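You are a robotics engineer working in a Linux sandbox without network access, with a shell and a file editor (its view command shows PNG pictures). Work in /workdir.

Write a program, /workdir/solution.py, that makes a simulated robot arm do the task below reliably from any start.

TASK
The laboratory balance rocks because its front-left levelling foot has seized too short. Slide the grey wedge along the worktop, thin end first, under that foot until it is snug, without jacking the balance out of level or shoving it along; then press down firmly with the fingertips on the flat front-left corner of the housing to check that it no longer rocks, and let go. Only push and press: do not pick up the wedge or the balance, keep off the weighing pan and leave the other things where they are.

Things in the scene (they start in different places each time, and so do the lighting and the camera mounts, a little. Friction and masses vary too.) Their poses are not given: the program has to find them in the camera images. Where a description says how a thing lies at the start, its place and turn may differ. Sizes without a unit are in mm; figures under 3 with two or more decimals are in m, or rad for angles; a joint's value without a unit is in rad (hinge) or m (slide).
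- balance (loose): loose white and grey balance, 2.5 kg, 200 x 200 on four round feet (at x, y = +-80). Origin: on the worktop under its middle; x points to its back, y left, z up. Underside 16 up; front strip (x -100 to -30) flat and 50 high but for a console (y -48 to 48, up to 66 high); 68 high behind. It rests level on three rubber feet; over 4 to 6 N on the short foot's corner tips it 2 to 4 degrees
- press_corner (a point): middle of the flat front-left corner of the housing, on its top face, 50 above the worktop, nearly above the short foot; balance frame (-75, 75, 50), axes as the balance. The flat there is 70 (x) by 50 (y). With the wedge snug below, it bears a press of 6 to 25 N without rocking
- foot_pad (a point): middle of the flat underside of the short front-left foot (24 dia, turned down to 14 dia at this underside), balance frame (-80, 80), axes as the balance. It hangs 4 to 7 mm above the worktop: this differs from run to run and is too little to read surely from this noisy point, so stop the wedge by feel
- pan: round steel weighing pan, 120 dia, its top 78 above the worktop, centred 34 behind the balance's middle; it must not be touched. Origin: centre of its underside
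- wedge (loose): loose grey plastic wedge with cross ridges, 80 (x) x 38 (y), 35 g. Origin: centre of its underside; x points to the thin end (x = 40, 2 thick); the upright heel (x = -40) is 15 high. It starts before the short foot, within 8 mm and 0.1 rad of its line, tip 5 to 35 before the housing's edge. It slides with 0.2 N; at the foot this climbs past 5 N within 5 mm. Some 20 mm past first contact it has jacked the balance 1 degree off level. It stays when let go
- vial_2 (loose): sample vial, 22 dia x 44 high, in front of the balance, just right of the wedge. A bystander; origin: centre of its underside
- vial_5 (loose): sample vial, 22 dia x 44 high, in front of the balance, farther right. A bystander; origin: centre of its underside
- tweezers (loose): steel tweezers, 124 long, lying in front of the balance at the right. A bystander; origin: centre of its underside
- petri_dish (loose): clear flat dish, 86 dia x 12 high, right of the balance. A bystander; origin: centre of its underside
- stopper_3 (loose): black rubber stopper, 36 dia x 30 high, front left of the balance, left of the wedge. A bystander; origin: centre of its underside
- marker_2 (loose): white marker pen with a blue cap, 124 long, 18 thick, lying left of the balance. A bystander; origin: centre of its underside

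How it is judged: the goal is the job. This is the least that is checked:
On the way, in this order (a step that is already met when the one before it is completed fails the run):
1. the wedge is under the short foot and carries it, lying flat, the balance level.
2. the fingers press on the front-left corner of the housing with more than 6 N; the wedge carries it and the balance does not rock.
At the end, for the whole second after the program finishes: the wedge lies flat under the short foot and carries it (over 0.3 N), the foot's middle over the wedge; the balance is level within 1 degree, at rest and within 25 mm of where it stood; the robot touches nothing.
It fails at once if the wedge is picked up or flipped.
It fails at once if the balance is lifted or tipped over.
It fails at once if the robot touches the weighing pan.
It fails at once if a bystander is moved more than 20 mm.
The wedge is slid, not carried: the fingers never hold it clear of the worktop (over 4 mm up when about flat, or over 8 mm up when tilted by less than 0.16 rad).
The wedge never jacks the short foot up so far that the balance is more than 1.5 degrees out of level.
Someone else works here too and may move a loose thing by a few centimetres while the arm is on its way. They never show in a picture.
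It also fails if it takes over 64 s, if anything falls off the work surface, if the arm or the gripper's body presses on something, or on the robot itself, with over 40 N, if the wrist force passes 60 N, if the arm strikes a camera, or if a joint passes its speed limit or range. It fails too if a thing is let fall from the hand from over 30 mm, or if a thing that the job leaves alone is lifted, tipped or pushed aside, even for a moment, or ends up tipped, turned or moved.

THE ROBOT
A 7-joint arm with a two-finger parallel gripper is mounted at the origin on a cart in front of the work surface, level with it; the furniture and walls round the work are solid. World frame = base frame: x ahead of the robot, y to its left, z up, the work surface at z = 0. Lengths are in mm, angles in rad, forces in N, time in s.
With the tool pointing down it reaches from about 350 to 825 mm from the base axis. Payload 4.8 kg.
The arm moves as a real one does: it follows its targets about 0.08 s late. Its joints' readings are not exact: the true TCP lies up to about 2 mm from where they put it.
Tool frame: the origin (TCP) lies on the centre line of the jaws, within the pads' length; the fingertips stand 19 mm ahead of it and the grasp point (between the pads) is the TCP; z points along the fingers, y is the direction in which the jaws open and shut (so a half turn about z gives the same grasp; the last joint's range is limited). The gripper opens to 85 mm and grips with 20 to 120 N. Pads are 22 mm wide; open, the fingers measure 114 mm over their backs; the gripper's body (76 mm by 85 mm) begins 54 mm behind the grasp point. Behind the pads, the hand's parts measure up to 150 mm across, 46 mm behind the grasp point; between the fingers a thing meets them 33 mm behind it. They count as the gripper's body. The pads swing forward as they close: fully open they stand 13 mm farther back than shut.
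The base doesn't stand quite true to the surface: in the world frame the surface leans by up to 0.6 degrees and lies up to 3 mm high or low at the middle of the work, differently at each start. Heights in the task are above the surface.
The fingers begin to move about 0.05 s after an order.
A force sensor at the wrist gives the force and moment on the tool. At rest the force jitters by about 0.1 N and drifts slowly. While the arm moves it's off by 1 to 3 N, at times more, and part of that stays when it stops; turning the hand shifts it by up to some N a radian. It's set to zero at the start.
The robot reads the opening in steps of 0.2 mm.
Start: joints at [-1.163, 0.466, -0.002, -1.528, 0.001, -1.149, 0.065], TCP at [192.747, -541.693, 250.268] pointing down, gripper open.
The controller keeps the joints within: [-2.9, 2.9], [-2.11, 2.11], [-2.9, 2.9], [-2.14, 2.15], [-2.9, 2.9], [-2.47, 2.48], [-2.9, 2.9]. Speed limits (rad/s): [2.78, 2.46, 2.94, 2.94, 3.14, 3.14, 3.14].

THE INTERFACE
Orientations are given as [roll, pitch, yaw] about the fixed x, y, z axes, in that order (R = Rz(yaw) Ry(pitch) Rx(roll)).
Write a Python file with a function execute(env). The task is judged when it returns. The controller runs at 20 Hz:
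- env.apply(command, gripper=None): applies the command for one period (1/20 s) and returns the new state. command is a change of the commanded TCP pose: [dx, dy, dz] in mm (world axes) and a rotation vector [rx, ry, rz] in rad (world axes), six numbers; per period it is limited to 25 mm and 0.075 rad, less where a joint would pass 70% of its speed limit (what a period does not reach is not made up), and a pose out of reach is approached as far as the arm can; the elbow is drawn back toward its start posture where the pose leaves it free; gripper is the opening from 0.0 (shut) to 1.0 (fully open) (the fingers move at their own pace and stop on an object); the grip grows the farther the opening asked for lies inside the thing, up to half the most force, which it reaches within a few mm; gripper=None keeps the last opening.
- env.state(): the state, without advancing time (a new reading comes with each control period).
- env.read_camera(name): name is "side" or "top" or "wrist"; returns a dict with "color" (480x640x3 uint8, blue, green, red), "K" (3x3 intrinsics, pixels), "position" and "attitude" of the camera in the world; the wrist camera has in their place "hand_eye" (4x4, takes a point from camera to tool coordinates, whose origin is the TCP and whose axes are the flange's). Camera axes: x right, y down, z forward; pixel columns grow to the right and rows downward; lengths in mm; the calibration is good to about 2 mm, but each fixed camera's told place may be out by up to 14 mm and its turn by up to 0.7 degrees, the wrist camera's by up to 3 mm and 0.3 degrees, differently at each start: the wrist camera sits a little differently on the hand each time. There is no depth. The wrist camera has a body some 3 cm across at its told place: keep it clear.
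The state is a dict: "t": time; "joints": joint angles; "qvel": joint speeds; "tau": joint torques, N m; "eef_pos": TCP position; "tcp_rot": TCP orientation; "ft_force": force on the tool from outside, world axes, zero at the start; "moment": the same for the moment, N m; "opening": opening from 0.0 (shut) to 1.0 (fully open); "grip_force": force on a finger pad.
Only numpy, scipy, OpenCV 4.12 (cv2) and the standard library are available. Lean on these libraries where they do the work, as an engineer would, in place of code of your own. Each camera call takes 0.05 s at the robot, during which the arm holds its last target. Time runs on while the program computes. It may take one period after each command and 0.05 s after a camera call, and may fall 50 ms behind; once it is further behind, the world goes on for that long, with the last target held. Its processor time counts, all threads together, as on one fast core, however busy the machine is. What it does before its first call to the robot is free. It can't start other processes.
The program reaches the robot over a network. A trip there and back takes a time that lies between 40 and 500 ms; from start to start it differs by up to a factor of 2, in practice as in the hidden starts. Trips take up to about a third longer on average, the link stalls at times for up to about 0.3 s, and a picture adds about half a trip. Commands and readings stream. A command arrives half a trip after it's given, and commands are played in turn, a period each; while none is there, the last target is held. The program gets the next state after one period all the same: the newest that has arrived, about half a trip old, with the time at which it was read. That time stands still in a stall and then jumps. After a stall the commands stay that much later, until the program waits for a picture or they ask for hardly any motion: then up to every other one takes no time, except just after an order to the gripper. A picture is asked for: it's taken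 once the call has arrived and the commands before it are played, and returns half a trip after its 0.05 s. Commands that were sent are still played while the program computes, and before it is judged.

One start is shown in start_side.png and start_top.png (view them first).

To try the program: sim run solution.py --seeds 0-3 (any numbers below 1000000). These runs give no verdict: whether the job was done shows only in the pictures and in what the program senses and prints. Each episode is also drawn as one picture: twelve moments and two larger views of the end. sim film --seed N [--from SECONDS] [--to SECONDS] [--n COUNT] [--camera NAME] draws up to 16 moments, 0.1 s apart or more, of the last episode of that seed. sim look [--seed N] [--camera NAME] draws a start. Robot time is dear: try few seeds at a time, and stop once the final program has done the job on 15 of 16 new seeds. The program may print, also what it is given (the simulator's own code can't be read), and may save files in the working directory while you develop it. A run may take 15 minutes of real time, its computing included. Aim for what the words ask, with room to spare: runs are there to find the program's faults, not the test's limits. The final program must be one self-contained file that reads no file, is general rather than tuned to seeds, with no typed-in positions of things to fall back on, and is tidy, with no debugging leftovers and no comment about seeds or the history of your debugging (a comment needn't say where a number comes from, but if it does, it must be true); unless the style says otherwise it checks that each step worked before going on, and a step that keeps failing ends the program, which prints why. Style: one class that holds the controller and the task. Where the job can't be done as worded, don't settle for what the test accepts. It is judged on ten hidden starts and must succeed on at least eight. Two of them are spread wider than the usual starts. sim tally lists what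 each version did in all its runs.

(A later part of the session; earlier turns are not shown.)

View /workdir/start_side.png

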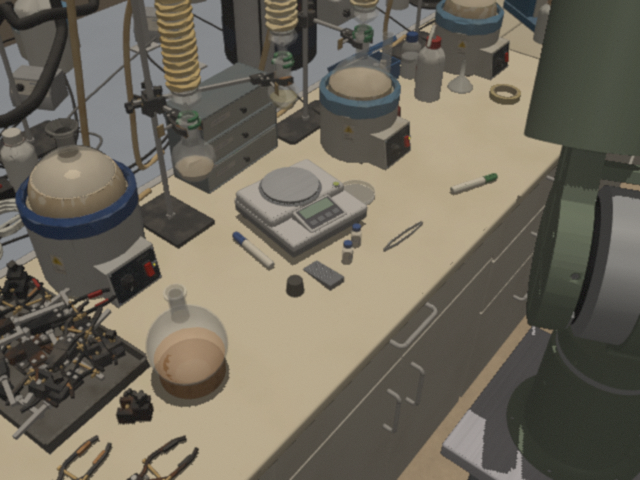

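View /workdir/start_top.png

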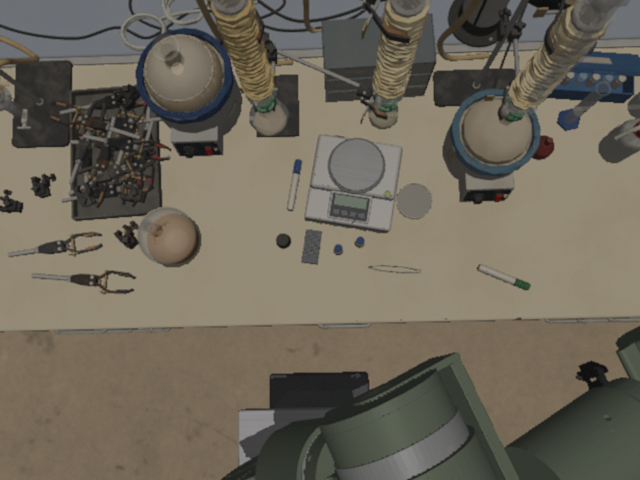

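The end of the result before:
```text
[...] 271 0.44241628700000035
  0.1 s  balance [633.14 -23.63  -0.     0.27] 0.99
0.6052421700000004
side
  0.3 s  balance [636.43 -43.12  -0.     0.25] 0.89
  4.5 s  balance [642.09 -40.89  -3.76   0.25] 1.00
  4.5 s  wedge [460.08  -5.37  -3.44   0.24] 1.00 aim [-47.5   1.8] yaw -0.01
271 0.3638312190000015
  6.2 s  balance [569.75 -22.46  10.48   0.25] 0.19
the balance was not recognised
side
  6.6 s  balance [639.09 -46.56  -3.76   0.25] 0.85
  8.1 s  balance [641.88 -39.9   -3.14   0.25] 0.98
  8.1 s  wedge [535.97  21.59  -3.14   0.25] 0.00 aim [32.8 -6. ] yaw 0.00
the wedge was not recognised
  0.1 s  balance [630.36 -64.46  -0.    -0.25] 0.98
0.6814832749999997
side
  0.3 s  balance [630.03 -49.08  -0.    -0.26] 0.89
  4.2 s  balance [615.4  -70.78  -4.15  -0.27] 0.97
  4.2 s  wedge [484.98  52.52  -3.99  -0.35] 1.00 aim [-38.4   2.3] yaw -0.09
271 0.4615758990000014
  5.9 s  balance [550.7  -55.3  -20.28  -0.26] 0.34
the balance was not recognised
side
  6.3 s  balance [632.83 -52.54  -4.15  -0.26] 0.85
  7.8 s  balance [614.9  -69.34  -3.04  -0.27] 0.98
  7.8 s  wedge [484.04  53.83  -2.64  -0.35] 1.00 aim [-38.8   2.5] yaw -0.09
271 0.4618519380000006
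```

```bash
cd /workdir; cat solution.py wrap.py > dev.py; sim run dev.py --seeds 4-5
```

```text
seed 4: stopped at 23.91 s: the force at the wrist passed 60 N (23.91 s, 0.63 s of it while the program computed)
  peaks (forces smoothed over 0.04 s; joint_speed as a share of its limit): {'wrist_N': 61.65, 'joint_speed': 0.25}
  printed:
      0.1 s  balance [ 6.4940e+02 -1.0821e+02 -0.0000e+00 -2.6000e-01] 1.00
      4.2 s  balance [ 6.6177e+02 -1.1249e+02 -3.6900e+00 -2.7000e-01] 0.95
      4.2 s  wedge [ 5.296e+02  5.070e+00 -4.050e+00 -3.300e-01] 1.00 aim [-38.1   6.4] yaw -0.07
      7.3 s  wedge [ 5.2976e+02  2.8200e+00 -2.2500e+00 -3.3000e-01] 1.00 aim [-37.2   8.5] yaw -0.07
     10.8 s  floor 2.90
     12.8 s  wedge [ 5.3013e+02  2.5500e+00 -1.6000e+00 -3.3000e-01] 1.00 aim [-36.8   8.7] yaw -0.07
     16.5 s  planned [ 5.6258e+02 -6.5800e+00  2.9000e+00 -1.8000e-01]
     16.7 s  wedge [ 5.6099e+02 -5.5700e+00 -1.5900e+00 -1.8000e-01] 1.00 aim [-5.4 -0.7] yaw 0.09
     23.2 s  snug (np.float64(22.443403243640315), np.float64(-0.7064231983398743))
     23.9 s  stopped: the hand bumped into something
    log 343964
seed 5: ran (27.16 s, 0.34 s of it while the program computed)
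  peaks (forces smoothed over 0.04 s; joint_speed as a share of its limit): {'wrist_N': 29.5, 'joint_speed': 0.5}
  printed:
      0.1 s  balance [ 5.7668e+02  4.0300e+01 -0.0000e+00 -1.4000e-01] 1.00
      4.8 s  balance [ 5.785e+02  3.888e+01 -5.430e+00 -1.500e-01] 0.97
      4.8 s  wedge [ 4.1684e+02  1.4369e+02 -6.0500e+00 -2.4000e-01] 1.00 aim [-55.2   9.4] yaw -0.09
      7.9 s  wedge [ 4.1751e+02  1.4117e+02 -3.2600e+00 -2.4000e-01] 1.00 aim [-53.9  11.4] yaw -0.09
     10.5 s  floor 1.19
     12.8 s  wedge [ 4.1780e+02  1.4101e+02 -2.7000e+00 -2.4000e-01] 1.00 aim [-53.6  11.6] yaw -0.09
     17.8 s  planned [ 4.6814e+02  1.3354e+02  1.1900e+00 -8.0000e-02]
     18.0 s  wedge [ 4.6651e+02  1.3516e+02 -2.1900e+00 -8.0000e-02] 1.00 aim [-5.2 -1.5] yaw 0.07
     25.8 s  stopped: the wedge met no foot
    log 313167
seed 4 drawn, picture: /workdir/pics/film_7_4.png
seed 5 drawn, picture: /workdir/pics/film_7_5.png
2 run
```

```bash
cd /workdir; python3 -c "import matplotlib; print(matplotlib.__version__)"; cat > show.py <<'E'
import pickle,sys,numpy as np,cv2
from scipy.spatial.transform import Rotation as Rot
L=pickle.load(open(f'data/r{sys.argv[1]}.pkl','rb'));a,b=float(sys.argv[2]),float(sys.argv[3]);k=int(sys.argv[4]) if len(sys.argv)>4 else 1
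np.set_printoptions(precision=2,suppress=True,linewidth=170,floatmode='fixed')
cum=L['shots'][0]['state']['eef_pos'].copy()
for i,(c,s) in enumerate(L['steps']):
    cum+=c[:3]
    if a<=s['t']<=b and i%k==0: print('%.2f'%s['t'],cum,s['eef_pos'],s['ft_force'],s['tcp_rot'][1:],s['joints'][3].round(2))
ims=[c['color'] for c in L['shots'][1:]]
while len(ims)%3: ims.append(ims[0]*0)
cv2.imwrite('pics/m.png',np.vstack([np.hstack(ims[i:i+3]) for i in range(0,len(ims),3)]))
E
python3 show.py 343964 7.5 12.8; python3 show.py 343964 12.8 24 2
```

View /workdir/pics/m.png

```text
7.53 [471.81  25.33  66.19] [472.15  25.10  70.22] [0.79 0.04 0.11] [-0.00 -0.33] -1.98
7.58 [471.76  25.19  63.72] [471.98  25.15  70.03] [0.63 0.08 0.03] [-0.00 -0.33] -1.98
7.64 [471.70  25.02  60.70] [471.25  25.18  69.26] [0.51 0.89 0.60] [ 0.00 -0.33] -1.98
7.68 [471.64  24.82  57.22] [470.51  24.97  68.18] [ 0.17 -0.11  0.28] [ 0.00 -0.33] -1.98
7.74 [471.56  24.61  53.41] [471.15  24.70  65.76] [ 0.81 -0.16  0.47] [ 0.00 -0.33] -1.98
7.79 [471.49  24.38  49.39] [472.02  24.58  62.79] [ 1.61 -0.14  0.47] [ 0.00 -0.33] -1.98
7.84 [471.41  24.15  45.29] [472.49  24.47  59.07] [0.76 0.10 0.32] [-0.00 -0.33] -1.98
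7.88 [471.34  23.92  41.27] [472.76  24.39  55.55] [2.61 0.14 0.63] [-0.00 -0.33] -1.98
7.93 [471.26  23.70  37.46] [472.97  24.27  51.02] [0.45 1.26 0.06] [ 0.00 -0.33] -1.98
7.98 [471.20  23.51  33.98] [473.09  24.07  46.39] [ 0.46  1.09 -0.09] [ 0.00 -0.33] -1.98
8.04 [471.14  23.34  30.96] [473.15  23.81  41.15] [ 0.57  0.21 -0.15] [ 0.00 -0.33] -1.98
8.09 [471.09  23.20  28.49] [473.19  23.55  37.03] [ 0.17 -0.71 -0.87] [ 0.00 -0.33] -1.98
8.14 [471.06  23.09  26.67] [473.23  23.32  33.41] [ 0.60 -0.54  0.18] [ 0.00 -0.33] -1.98
8.18 [471.04  23.03  25.55] [473.27  23.10  30.85] [ 0.63 -0.62 -0.35] [ 0.00 -0.33] -1.98
8.24 [471.03  23.01  25.17] [473.30  22.87  28.05] [0.86 0.21 0.05] [ 0.00 -0.33] -1.98
8.28 [471.03  23.01  25.17] [473.06  22.78  26.59] [0.71 0.37 0.36] [ 0.00 -0.33] -1.98
8.34 [471.03  23.01  25.17] [472.23  22.68  25.29] [ 0.12  0.31 -0.30] [ 0.00 -0.33] -1.98
8.38 [471.03  23.01  25.17] [471.68  22.65  24.98] [ 0.43  0.01 -0.42] [ 0.00 -0.33] -1.98
8.43 [471.03  23.01  25.17] [471.25  22.63  24.95] [ 0.48  0.24 -0.14] [ 0.00 -0.33] -1.98
8.48 [471.03  23.01  25.17] [471.06  22.62  25.01] [0.27 0.19 0.02] [ 0.00 -0.33] -1.98
8.53 [471.03  23.01  25.17] [470.91  22.61  25.08] [ 0.51  0.11 -0.01] [ 0.00 -0.33] -1.98
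8.59 [471.03  23.01  25.17] [470.75  22.61  25.15] [ 0.60 -0.05 -0.38] [ 0.00 -0.33] -1.98
8.63 [471.03  23.01  25.17] [470.63  22.60  25.19] [ 0.51 -0.18 -0.14] [ 0.00 -0.33] -1.98
8.68 [471.03  23.01  25.17] [470.49  22.57  25.25] [0.76 0.04 0.04] [ 0.00 -0.33] -1.98
8.73 [471.03  23.01  25.17] [470.37  22.55  25.31] [ 0.74 -0.06 -0.16] [ 0.00 -0.33] -1.98
8.78 [471.03  23.01  25.17] [470.23  22.51  25.36] [0.77 0.11 0.08] [ 0.00 -0.33] -1.98
8.84 [471.03  23.01  25.17] [470.09  22.47  25.42] [ 0.55 -0.24 -0.27] [ 0.00 -0.33] -1.98
8.89 [471.03  23.01  25.17] [469.97  22.45  25.48] [ 0.34 -0.12  0.05] [ 0.00 -0.33] -1.98
8.94 [471.03  23.01  25.17] [469.84  22.42  25.53] [ 0.60 -0.03 -0.34] [ 0.00 -0.33] -1.98
8.98 [471.03  23.01  25.17] [469.74  22.40  25.57] [ 0.57 -0.28 -0.28] [ 0.00 -0.33] -1.98
9.04 [471.03  23.01  25.17] [469.60  22.37  25.63] [ 0.30 -0.26  0.04] [ 0.00 -0.33] -1.98
9.09 [471.03  23.01  25.17] [469.49  22.36  25.69] [ 0.74 -0.25  0.22] [ 0.00 -0.33] -1.98
9.14 [471.03  23.01  25.17] [469.38  22.35  25.74] [ 0.91 -0.48  0.16] [ 0.00 -0.33] -1.98
9.18 [471.03  23.01  25.17] [469.28  22.33  25.78] [0.40 0.08 0.18] [ 0.00 -0.33] -1.98
9.23 [471.03  23.01  25.17] [469.18  22.32  25.83] [ 0.89 -0.09  0.39] [ 0.00 -0.33] -1.98
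9.28 [471.03  23.01  25.17] [469.41  22.34  25.98] [ 0.67 -0.24 -0.49] [ 0.00 -0.33] -1.98
9.34 [471.03  23.01  25.17] [470.35  22.47  26.33] [ 0.52 -0.21  0.44] [ 0.00 -0.33] -1.98
9.39 [471.03  23.01  25.17] [471.28  22.59  26.67] [0.69 0.07 0.32] [-0.00 -0.33] -1.97
9.44 [471.03  23.01  25.17] [471.98  22.69  26.85] [0.83 0.22 0.31] [-0.00 -0.33] -1.97
9.49 [471.03  23.01  25.17] [472.32  22.74  26.81] [0.66 0.12 0.44] [-0.00 -0.33] -1.97
9.54 [471.03  23.01  25.17] [472.22  22.72  26.61] [ 0.41 -0.05  0.68] [-0.00 -0.33] -1.97
9.59 [471.03  23.01  25.17] [471.67  22.66  26.33] [ 0.06 -0.33  0.37] [ 0.00 -0.33] -1.97
9.64 [471.03  23.01  25.17] [471.37  22.62  26.04] [ 0.90 -0.19  0.37] [ 0.00 -0.33] -1.97
9.69 [471.03  23.01  25.17] [471.17  22.59  25.80] [ 0.99 -0.22  0.24] [ 0.00 -0.33] -1.97
9.73 [471.03  23.01  25.17] [471.06  22.58  25.68] [ 0.57 -0.26  0.03] [ 0.00 -0.33] -1.97
9.78 [471.03  23.01  25.17] [471.02  22.56  25.61] [ 0.67 -0.25 -0.09] [ 0.00 -0.33] -1.97
9.83 [471.03  23.01  25.17] [471.03  22.57  25.62] [ 0.80 -0.15 -0.19] [ 0.00 -0.33] -1.97
9.88 [471.03  23.01  24.93] [471.08  22.59  25.67] [ 0.57 -0.28  0.21] [ 0.00 -0.33] -1.97
9.93 [471.03  23.01  24.68] [471.14  22.60  25.76] [ 0.77 -0.07  0.14] [ 0.00 -0.33] -1.97
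9.99 [471.03  23.01  24.44] [471.22  22.61  25.84] [ 0.70 -0.02  0.32] [ 0.00 -0.33] -1.97
10.03 [471.03  23.01  24.19] [471.25  22.62  25.83] [ 0.65 -0.01 -0.22] [ 0.00 -0.33] -1.97
10.09 [471.03  23.01  23.94] [471.18  22.62  25.67] [ 0.62 -0.23 -0.02] [ 0.00 -0.33] -1.97
10.13 [471.03  23.01  23.70] [471.05  22.63  25.46] [ 0.52 -0.13  0.02] [ 0.00 -0.33] -1.97
10.18 [471.03  23.01  23.45] [470.85  22.61  25.14] [0.50 0.21 0.24] [ 0.00 -0.33] -1.97
10.24 [471.03  23.01  23.20] [470.57  22.59  24.71] [ 0.58  0.58 -0.22] [ 0.00 -0.33] -1.97
10.28 [471.03  23.01  22.96] [470.38  22.57  24.40] [ 0.41 -0.15  0.14] [ 0.00 -0.33] -1.97
10.34 [471.03  23.01  22.71] [470.13  22.54  24.01] [ 0.37 -0.26 -0.10] [ 0.01 -0.33] -1.97
10.39 [471.03  23.01  22.47] [469.95  22.53  23.71] [ 0.44 -0.08 -0.16] [ 0.01 -0.33] -1.97
10.44 [471.03  23.01  22.22] [469.79  22.52  23.46] [ 0.12 -0.06  0.19] [ 0.01 -0.33] -1.97
10.48 [471.03  23.01  21.97] [469.69  22.51  23.28] [ 0.29 -0.12  0.29] [ 0.01 -0.33] -1.97
10.54 [471.03  23.01  21.73] [469.55  22.51  23.05] [ 0.21 -0.00  0.45] [ 0.01 -0.33] -1.97
10.58 [471.03  23.01  21.48] [469.85  22.54  22.89] [ 0.54 -0.03 -0.17] [ 0.01 -0.33] -1.97
10.63 [471.03  23.01  21.24] [470.28  22.56  22.69] [ 0.13 -0.11 -0.18] [ 0.00 -0.33] -1.97
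10.69 [471.03  23.01  20.99] [470.50  22.58  22.45] [ 0.25 -0.09  0.05] [ 0.00 -0.33] -1.97
10.73 [471.03  23.01  20.74] [470.62  22.58  22.26] [ 0.49 -0.25 -0.12] [ 0.00 -0.33] -1.97
10.78 [471.03  23.01  20.50] [470.73  22.59  22.02] [-0.60  0.19  2.29] [ 0.00 -0.33] -1.97
10.84 [471.03  23.01  20.25] [470.76  22.57  21.90] [-6.14  3.55 33.45] [ 0.00 -0.33] -1.97
10.89 [471.03  23.01  20.25] [470.79  22.58  21.89] [-10.62   4.28  38.56] [ 0.00 -0.33] -1.97
10.93 [471.03  23.01  20.25] [470.78  22.58  21.88] [-9.38  4.35 38.96] [ 0.00 -0.33] -1.97
10.99 [471.03  23.01  20.25] [470.78  22.58  21.88] [-9.56  4.69 40.89] [ 0.00 -0.33] -1.96
11.03 [471.03  23.01  20.25] [470.78  22.57  21.88] [-10.46   4.26  41.20] [ 0.00 -0.33] -1.96
11.09 [471.03  23.01  20.25] [470.78  22.58  21.88] [-10.07   4.10  40.16] [ 0.00 -0.33] -1.96
11.13 [471.03  23.01  20.25] [470.79  22.58  21.88] [-10.12   4.28  39.33] [ 0.00 -0.33] -1.96
11.18 [471.03  23.01  20.25] [470.78  22.58  21.89] [-10.02   3.95  38.88] [ 0.00 -0.33] -1.96
11.24 [471.03  23.01  20.25] [470.78  22.58  21.88] [-10.90   4.27  39.67] [ 0.00 -0.33] -1.96
11.28 [471.03  23.01  20.25] [470.78  22.57  21.88] [-11.15   4.20  40.51] [ 0.00 -0.33] -1.96
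11.34 [471.03  23.01  20.25] [470.79  22.57  21.87] [-11.59   4.43  41.24] [ 0.00 -0.33] -1.96
11.38 [471.06  23.01  20.43] [470.79  22.58  21.87] [-11.80   4.56  41.53] [ 0.00 -0.33] -1.96
11.43 [471.14  23.02  20.95] [470.79  22.58  21.87] [-11.96   4.41  41.54] [ 0.00 -0.33] -1.96
11.49 [471.26  23.04  21.73] [470.80  22.58  21.88] [-12.08   4.33  40.53] [ 0.00 -0.33] -1.96
11.53 [471.40  23.05  22.65] [470.79  22.58  21.90] [-12.03   4.22  35.11] [ 0.00 -0.33] -1.96
11.59 [471.54  23.07  23.56] [470.78  22.58  21.93] [-10.81   3.54  26.91] [ 0.00 -0.33] -1.96
11.64 [471.66  23.09  24.34] [470.79  22.59  21.97] [-9.86  3.02 18.36] [ 0.00 -0.33] -1.96
11.69 [471.74  23.10  24.86] [470.79  22.59  22.00] [-8.81  2.45  9.63] [ 0.00 -0.33] -1.96
11.74 [471.76  23.10  25.04] [471.11  22.55  22.12] [0.07 0.49 0.12] [ 0.00 -0.33] -1.96
11.79 [471.76  23.10  25.04] [471.67  22.47  22.35] [0.63 0.13 0.07] [ 0.00 -0.33] -1.96
11.83 [471.76  23.10  25.04] [472.09  22.40  22.53] [ 0.87 -0.01  0.08] [ 0.00 -0.33] -1.96
11.89 [471.76  23.10  25.04] [471.75  22.30  22.77] [ 0.20 -0.04  0.34] [ 0.00 -0.33] -1.96
11.93 [471.76  23.10  25.04] [471.54  22.31  22.98] [ 0.34 -0.02  0.37] [ 0.00 -0.33] -1.96
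11.98 [471.76  23.10  25.04] [471.41  22.48  23.30] [0.59 0.16 0.06] [ 0.00 -0.33] -1.96
12.03 [471.76  23.10  25.04] [471.44  22.56  23.76] [ 0.73 -0.24 -0.05] [ 0.00 -0.33] -1.96
12.09 [471.76  23.10  25.04] [471.58  22.58  24.35] [0.77 0.06 0.12] [ 0.00 -0.33] -1.96
12.13 [471.76  23.10  25.04] [471.70  22.60  24.77] [0.58 0.10 0.08] [ 0.00 -0.33] -1.96
12.19 [471.76  23.10  25.04] [471.82  22.64  25.24] [ 0.54  0.43 -0.19] [ 0.00 -0.33] -1.96
12.23 [471.76  23.10  25.04] [471.86  22.66  25.48] [ 0.57  0.47 -0.38] [ 0.00 -0.33] -1.96
12.28 [471.76  23.10  25.04] [471.84  22.67  25.65] [ 0.50  0.35 -0.02] [ 0.00 -0.33] -1.96
12.33 [471.76  23.10  25.04] [471.75  22.67  25.71] [ 0.59  0.33 -0.04] [ 0.00 -0.33] -1.96
12.39 [471.76  23.10  25.04] [471.64  22.67  25.73] [0.57 0.26 0.09] [ 0.00 -0.33] -1.96
12.43 [471.76  23.10  25.04] [471.70  22.68  25.78] [ 0.30  0.08 -0.04] [ 0.00 -0.33] -1.96
12.88 [471.76  23.10  25.04] [472.61  22.81  26.18] [ 0.54  0.33 -0.06] [-0.00 -0.33] -1.96
12.99 [471.76  23.10  25.04] [472.58  22.81  26.18] [0.62 0.36 0.02] [-0.00 -0.33] -1.96
13.09 [473.26  22.66  25.16] [472.54  22.70  26.20] [ 0.43  0.12 -0.12] [-0.00 -0.33] -1.96
13.18 [474.68  22.17  25.16] [472.42  22.44  26.25] [ 0.40  0.14 -0.03] [-0.00 -0.33] -1.96
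13.28 [476.10  21.68  25.16] [473.60  22.56  26.85] [0.33 0.97 0.33] [-0.00 -0.33] -1.96
13.38 [477.51  21.19  25.16] [476.39  23.02  27.77] [-0.03  0.82  0.14] [-0.00 -0.33] -1.95
13.48 [478.93  20.70  25.16] [478.06  23.31  27.76] [ 0.21  0.21 -0.14] [-0.00 -0.33] -1.95
13.59 [480.35  20.21  25.16] [478.78  22.63  26.80] [ 0.17  0.58 -0.00] [-0.00 -0.33] -1.94
13.68 [481.77  19.72  25.16] [479.38  21.33  25.97] [-0.03  0.95  0.09] [ 0.00 -0.33] -1.94
13.78 [483.00  17.88  25.16] [480.47  19.98  25.58] [ 0.07  0.10 -0.04] [ 0.00 -0.33] -1.94
13.88 [484.04  16.18  25.16] [481.91  18.15  25.69] [ 0.32  0.43 -0.23] [ 0.00 -0.33] -1.93
13.98 [485.17  14.70  25.16] [483.06  15.59  25.58] [0.13 0.53 0.84] [ 0.00 -0.31] -1.93
14.09 [486.37  13.41  25.16] [483.63  14.40  25.01] [ 1.04  0.74 -0.03] [ 0.00 -0.29] -1.93
14.19 [487.63  12.27  25.16] [484.81  13.19  24.99] [0.56 0.38 0.00] [ 0.00 -0.27] -1.93
14.29 [488.93  11.27  25.16] [486.76  12.04  25.39] [ 0.01 -0.16 -0.79] [ 0.00 -0.25] -1.93
14.39 [490.26  10.38  25.16] [488.36  11.17  25.75] [ 0.24  0.23 -0.19] [ 0.00 -0.24] -1.92
14.48 [491.62   9.58  25.16] [489.71  10.47  26.10] [0.63 0.03 0.44] [-0.00 -0.23] -1.92
14.58 [493.00   8.86  25.16] [491.35   9.72  26.60] [0.39 0.02 0.57] [-0.00 -0.22] -1.92
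14.69 [494.39   8.22  25.16] [493.16   8.94  27.06] [ 0.08  0.29 -0.31] [-0.00 -0.22] -1.92
14.79 [495.80   7.63  25.16] [494.41   8.25  26.82] [ 0.27 -0.15 -0.04] [-0.00 -0.21] -1.91
14.89 [497.22   7.09  25.16] [495.42   7.58  26.23] [ 0.46  0.04 -0.67] [-0.00 -0.21] -1.91
14.98 [498.65   6.59  25.16] [496.40   7.01  25.76] [ 0.43  0.04 -0.04] [ 0.00 -0.20] -1.91
15.09 [500.09   6.12  25.16] [497.84   6.43  25.60] [ 0.00 -0.68 -0.34] [ 0.00 -0.20] -1.9
15.19 [501.53   5.69  25.16] [499.36   5.96  25.71] [ 0.55 -0.04 -0.54] [ 0.00 -0.19] -1.9
15.29 [502.98   5.28  25.16] [500.91   5.52  25.88] [ 0.29  0.14 -0.10] [ 0.00 -0.19] -1.89
15.38 [504.43   4.89  25.16] [502.28   5.14  25.95] [0.63 0.28 0.35] [-0.00 -0.19] -1.89
15.49 [505.89   4.52  25.16] [503.83   4.70  25.92] [0.25 0.41 0.11] [-0.00 -0.19] -1.89
15.58 [507.35   4.16  25.16] [505.12   4.35  25.85] [0.21 0.09 0.18] [ 0.00 -0.19] -1.88
15.69 [508.81   3.82  25.16] [506.66   3.94  25.80] [-0.37  0.14  0.62] [ 0.00 -0.18] -1.88
15.79 [510.28   3.49  25.16] [508.13   3.59  25.80] [-0.15  0.04  0.45] [ 0.00 -0.18] -1.87
15.88 [511.74   3.17  25.16] [509.48   3.29  25.82] [ 0.27 -0.62  0.50] [ 0.00 -0.18] -1.87
15.99 [512.48   3.01  25.16] [511.08   2.94  25.83] [ 0.02  0.05 -0.56] [ 0.00 -0.18] -1.86
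16.08 [512.48   3.01  25.16] [512.42   2.66  25.83] [ 0.02 -0.08  0.07] [ 0.00 -0.18] -1.86
16.19 [512.48   3.01  25.16] [513.00   2.63  25.65] [-0.07 -0.11 -0.12] [-0.00 -0.18] -1.86
16.29 [512.48   3.01  25.16] [512.93   2.62  25.62] [-0.40 -0.28 -0.22] [ 0.00 -0.18] -1.86
16.38 [512.48   3.01  25.16] [512.90   2.62  25.62] [-0.00 -0.15 -0.21] [ 0.00 -0.18] -1.86
16.48 [512.48   3.01  25.16] [512.87   2.62  25.62] [-0.17  0.01  0.10] [ 0.00 -0.18] -1.86
16.77 [512.48   3.01  25.16] [512.69   1.49  25.82] [0.24 0.04 0.03] [ 0.00 -0.18] -1.86
16.87 [512.48   3.01  25.16] [512.58   1.15  25.88] [0.28 0.01 0.02] [ 0.00 -0.18] -1.86
16.97 [512.72   2.97  25.16] [512.42   1.41  25.87] [-0.03 -0.09  0.09] [ 0.00 -0.18] -1.86
17.07 [513.21   2.88  25.16] [512.46   1.88  25.96] [ 0.28  0.22 -0.05] [ 0.00 -0.18] -1.86
17.18 [513.70   2.79  25.16] [513.42   2.33  26.23] [-0.25 -0.07  0.04] [-0.00 -0.18] -1.86
17.27 [514.19   2.70  25.16] [513.96   2.43  26.06] [ 0.17 -0.48  0.26] [-0.00 -0.18] -1.85
17.38 [514.67   2.61  25.16] [514.10   2.34  25.74] [0.21 0.28 0.32] [ 0.00 -0.18] -1.85
17.48 [515.16   2.52  25.16] [514.40   2.29  25.63] [ 0.58 -0.03  0.00] [ 0.00 -0.18] -1.85
17.57 [515.65   2.44  25.16] [514.90   2.29  25.70] [0.32 0.32 0.07] [ 0.00 -0.18] -1.85
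17.68 [516.14   2.35  25.16] [515.53   2.28  25.84] [0.87 0.05 0.13] [ 0.00 -0.18] -1.85
17.77 [516.63   2.26  25.16] [516.02   2.28  25.91] [ 0.81  0.16 -0.13] [-0.00 -0.18] -1.85
17.88 [517.12   2.17  25.16] [516.52   2.28  25.90] [ 0.07  0.12 -0.02] [ 0.00 -0.18] -1.85
17.97 [517.61   2.08  25.16] [516.94   2.28  25.86] [0.26 0.18 0.36] [ 0.00 -0.18] -1.85
18.07 [518.10   2.00  25.16] [517.46   2.30  25.82] [0.27 0.02 0.27] [ 0.00 -0.18] -1.84
18.18 [518.58   1.91  25.16] [517.94   2.31  25.81] [ 0.51 -0.37  0.19] [ 0.00 -0.18] -1.84
18.27 [519.07   1.82  25.16] [518.43   2.34  25.83] [ 0.32 -0.24 -0.23] [ 0.00 -0.18] -1.84
18.37 [519.56   1.73  25.16] [518.88   2.37  25.84] [ 0.60 -0.52 -0.39] [ 0.00 -0.18] -1.84
18.48 [520.05   1.64  25.16] [519.42   2.41  25.84] [ 0.34  0.30 -0.05] [ 0.00 -0.18] -1.84
18.57 [520.54   1.56  25.16] [519.91   2.46  25.84] [-0.01 -0.35 -0.34] [ 0.00 -0.18] -1.84
18.67 [521.03   1.47  25.16] [520.35   2.50  25.84] [0.08 0.25 0.03] [ 0.00 -0.18] -1.84
18.77 [521.52   1.38  25.16] [520.88   2.01  25.84] [ 0.30 -0.07 -0.04] [ 0.00 -0.18] -1.83
18.88 [522.00   1.29  25.16] [521.37   1.43  25.84] [ 0.16 -0.09  0.41] [ 0.00 -0.18] -1.83
18.98 [522.49   1.20  25.16] [521.85   1.06  25.84] [ 0.10 -0.13  0.04] [ 0.00 -0.18] -1.83
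19.07 [522.98   1.12  25.16] [522.32   0.86  25.83] [0.20 0.17 0.09] [ 0.00 -0.18] -1.83
19.18 [523.47   1.03  25.16] [522.80   0.73  25.84] [ 0.41  0.28 -0.28] [ 0.00 -0.18] -1.83
19.27 [523.96   0.94  25.16] [523.25   0.64  25.84] [ 0.27 -0.21 -0.18] [ 0.00 -0.18] -1.83
19.37 [524.45   0.85  25.16] [523.73   0.52  25.85] [0.32 0.05 0.04] [ 0.00 -0.18] -1.83
19.48 [524.94   0.76  25.16] [524.24   0.39  25.85] [ 0.45  0.05 -0.08] [ 0.00 -0.18] -1.82
19.57 [525.43   0.68  25.16] [524.67   0.28  25.86] [0.22 0.28 0.05] [ 0.00 -0.18] -1.82
19.68 [525.91   0.59  25.16] [525.19   0.15  25.87] [0.47 0.24 0.13] [ 0.00 -0.18] -1.82
19.77 [526.40   0.50  25.16] [525.66   0.02  25.87] [ 0.03  0.17 -0.17] [ 0.00 -0.18] -1.82
19.87 [526.89   0.41  25.16] [526.09  -0.11  25.88] [0.19 0.15 0.07] [ 0.00 -0.18] -1.82
19.97 [527.38   0.32  25.16] [526.56  -0.24  25.89] [0.00 0.54 0.02] [ 0.00 -0.18] -1.82
20.07 [527.87   0.24  25.16] [527.03  -0.37  25.90] [0.29 0.17 0.06] [ 0.00 -0.18] -1.82
20.17 [528.36   0.15  25.16] [527.49  -0.52  25.90] [0.55 0.40 0.13] [ 0.00 -0.18] -1.81
20.27 [528.85   0.06  25.16] [527.97  -0.66  25.92] [ 0.67  0.24 -0.08] [ 0.00 -0.18] -1.81
20.38 [529.34  -0.03  25.16] [528.47  -0.82  25.93] [ 0.47 -0.07 -0.26] [ 0.00 -0.18] -1.81
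20.47 [529.82  -0.12  25.16] [528.89  -0.96  25.94] [0.33 0.60 0.32] [ 0.00 -0.18] -1.81
20.57 [530.31  -0.20  25.16] [529.40  -0.95  25.92] [0.54 0.03 0.11] [ 0.00 -0.18] -1.81
20.68 [530.80  -0.29  25.16] [530.10  -0.74  25.87] [0.05 0.09 0.25] [ 0.00 -0.18] -1.81
20.77 [531.29  -0.38  25.16] [530.61  -0.64  25.84] [0.20 0.05 0.12] [ 0.00 -0.18] -1.81
20.87 [531.78  -0.47  25.16] [531.07  -0.78  25.85] [ 0.42 -0.23  0.17] [ 0.00 -0.18] -1.8
20.98 [532.27  -0.56  25.16] [531.61  -0.87  25.84] [-0.22 -0.14 -0.08] [ 0.00 -0.18] -1.8
21.07 [532.76  -0.64  25.16] [532.11  -0.93  25.84] [-0.13  0.30  0.07] [ 0.00 -0.18] -1.8
21.18 [533.24  -0.73  25.16] [532.60  -1.00  25.83] [-0.23  0.51  0.37] [ 0.00 -0.18] -1.8
21.27 [533.73  -0.82  25.16] [533.05  -1.08  25.84] [-0.28  0.39  0.34] [ 0.00 -0.18] -1.8
21.37 [534.22  -0.91  25.16] [533.55  -1.18  25.84] [-0.05  0.40  0.06] [ 0.00 -0.18] -1.8
21.47 [534.71  -1.00  25.16] [534.03  -1.27  25.84] [0.25 0.08 0.26] [ 0.00 -0.18] -1.8
21.57 [535.20  -1.08  25.16] [534.56  -1.36  25.84] [-0.19  0.04  0.12] [ 0.00 -0.18] -1.8
21.68 [535.69  -1.17  25.16] [535.05  -1.44  25.84] [0.13 0.39 0.30] [ 0.00 -0.18] -1.79
21.77 [536.18  -1.26  25.16] [535.50  -1.52  25.84] [0.25 0.40 0.24] [ 0.00 -0.18] -1.79
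21.87 [536.67  -1.35  25.16] [535.98  -1.61  25.83] [0.02 0.51 0.15] [ 0.00 -0.18] -1.79
21.98 [537.15  -1.44  25.16] [536.46  -1.70  25.82] [-0.18  0.23  0.75] [ 0.00 -0.18] -1.79
22.07 [537.64  -1.52  25.16] [536.86  -1.79  25.82] [-0.31  0.44  0.83] [ 0.00 -0.18] -1.79
22.17 [538.13  -1.61  25.16] [537.29  -1.86  25.81] [-0.93  0.71  1.01] [ 0.00 -0.18] -1.79
22.27 [538.62  -1.70  25.16] [537.76  -1.96  25.80] [-1.80  0.79  1.23] [ 0.00 -0.18] -1.79
22.37 [539.11  -1.79  25.16] [538.15  -2.04  25.79] [-1.77  1.18  1.94] [ 0.00 -0.18] -1.78
22.48 [539.60  -1.88  25.16] [538.62  -2.13  25.78] [-3.74  1.21  2.52] [ 0.00 -0.18] -1.78
22.57 [540.09  -1.96  25.16] [539.03  -2.21  25.77] [-4.49  1.10  3.11] [ 0.00 -0.18] -1.78
22.67 [540.57  -2.05  25.16] [539.43  -2.29  25.76] [-5.72  1.56  4.05] [ 0.00 -0.18] -1.78
22.77 [540.57  -2.05  25.16] [539.84  -2.37  25.75] [-6.09  1.78  5.12] [ 0.00 -0.18] -1.78
22.88 [540.57  -2.05  25.16] [540.22  -2.44  25.74] [-6.01  1.13  5.37] [ 0.00 -0.18] -1.78
22.97 [540.57  -2.05  25.16] [540.24  -2.45  25.72] [-6.05  1.51  6.53] [ 0.00 -0.18] -1.78
23.07 [540.57  -2.05  25.16] [540.23  -2.45  25.72] [-6.32  1.35  6.30] [ 0.00 -0.18] -1.78
23.18 [540.57  -2.05  25.16] [540.24  -2.45  25.72] [-6.55  1.05  6.61] [ 0.00 -0.18] -1.78
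23.45 [539.37  -1.79  24.76] [540.27  -2.44  25.72] [-5.86  0.58  6.51] [ 0.00 -0.18] -1.78
23.55 [536.22  -1.10  23.71] [540.27  -2.44  25.72] [-5.76  0.82  6.47] [ 0.00 -0.18] -1.78
23.65 [532.33  -0.26  22.41] [540.27  -2.44  25.72] [-5.94  0.73  6.29] [ 0.00 -0.18] -1.78
23.75 [529.18   0.43  21.36] [540.00  -2.60  24.76] [0.96 0.16 0.44] [-0.00 -0.18] -1.78
23.86 [527.98   0.69  20.96] [534.81  -2.16  21.47] [23.13 -4.45 43.92] [-0.00 -0.18] -1.8
Traceback (most recent call last):
  File "<string>", line 1, in <module>
    import matplotlib; print(matplotlib.__version__)
    ^^^^^^^^^^^^^^^^^
ModuleNotFoundError: No module named 'matplotlib'
```

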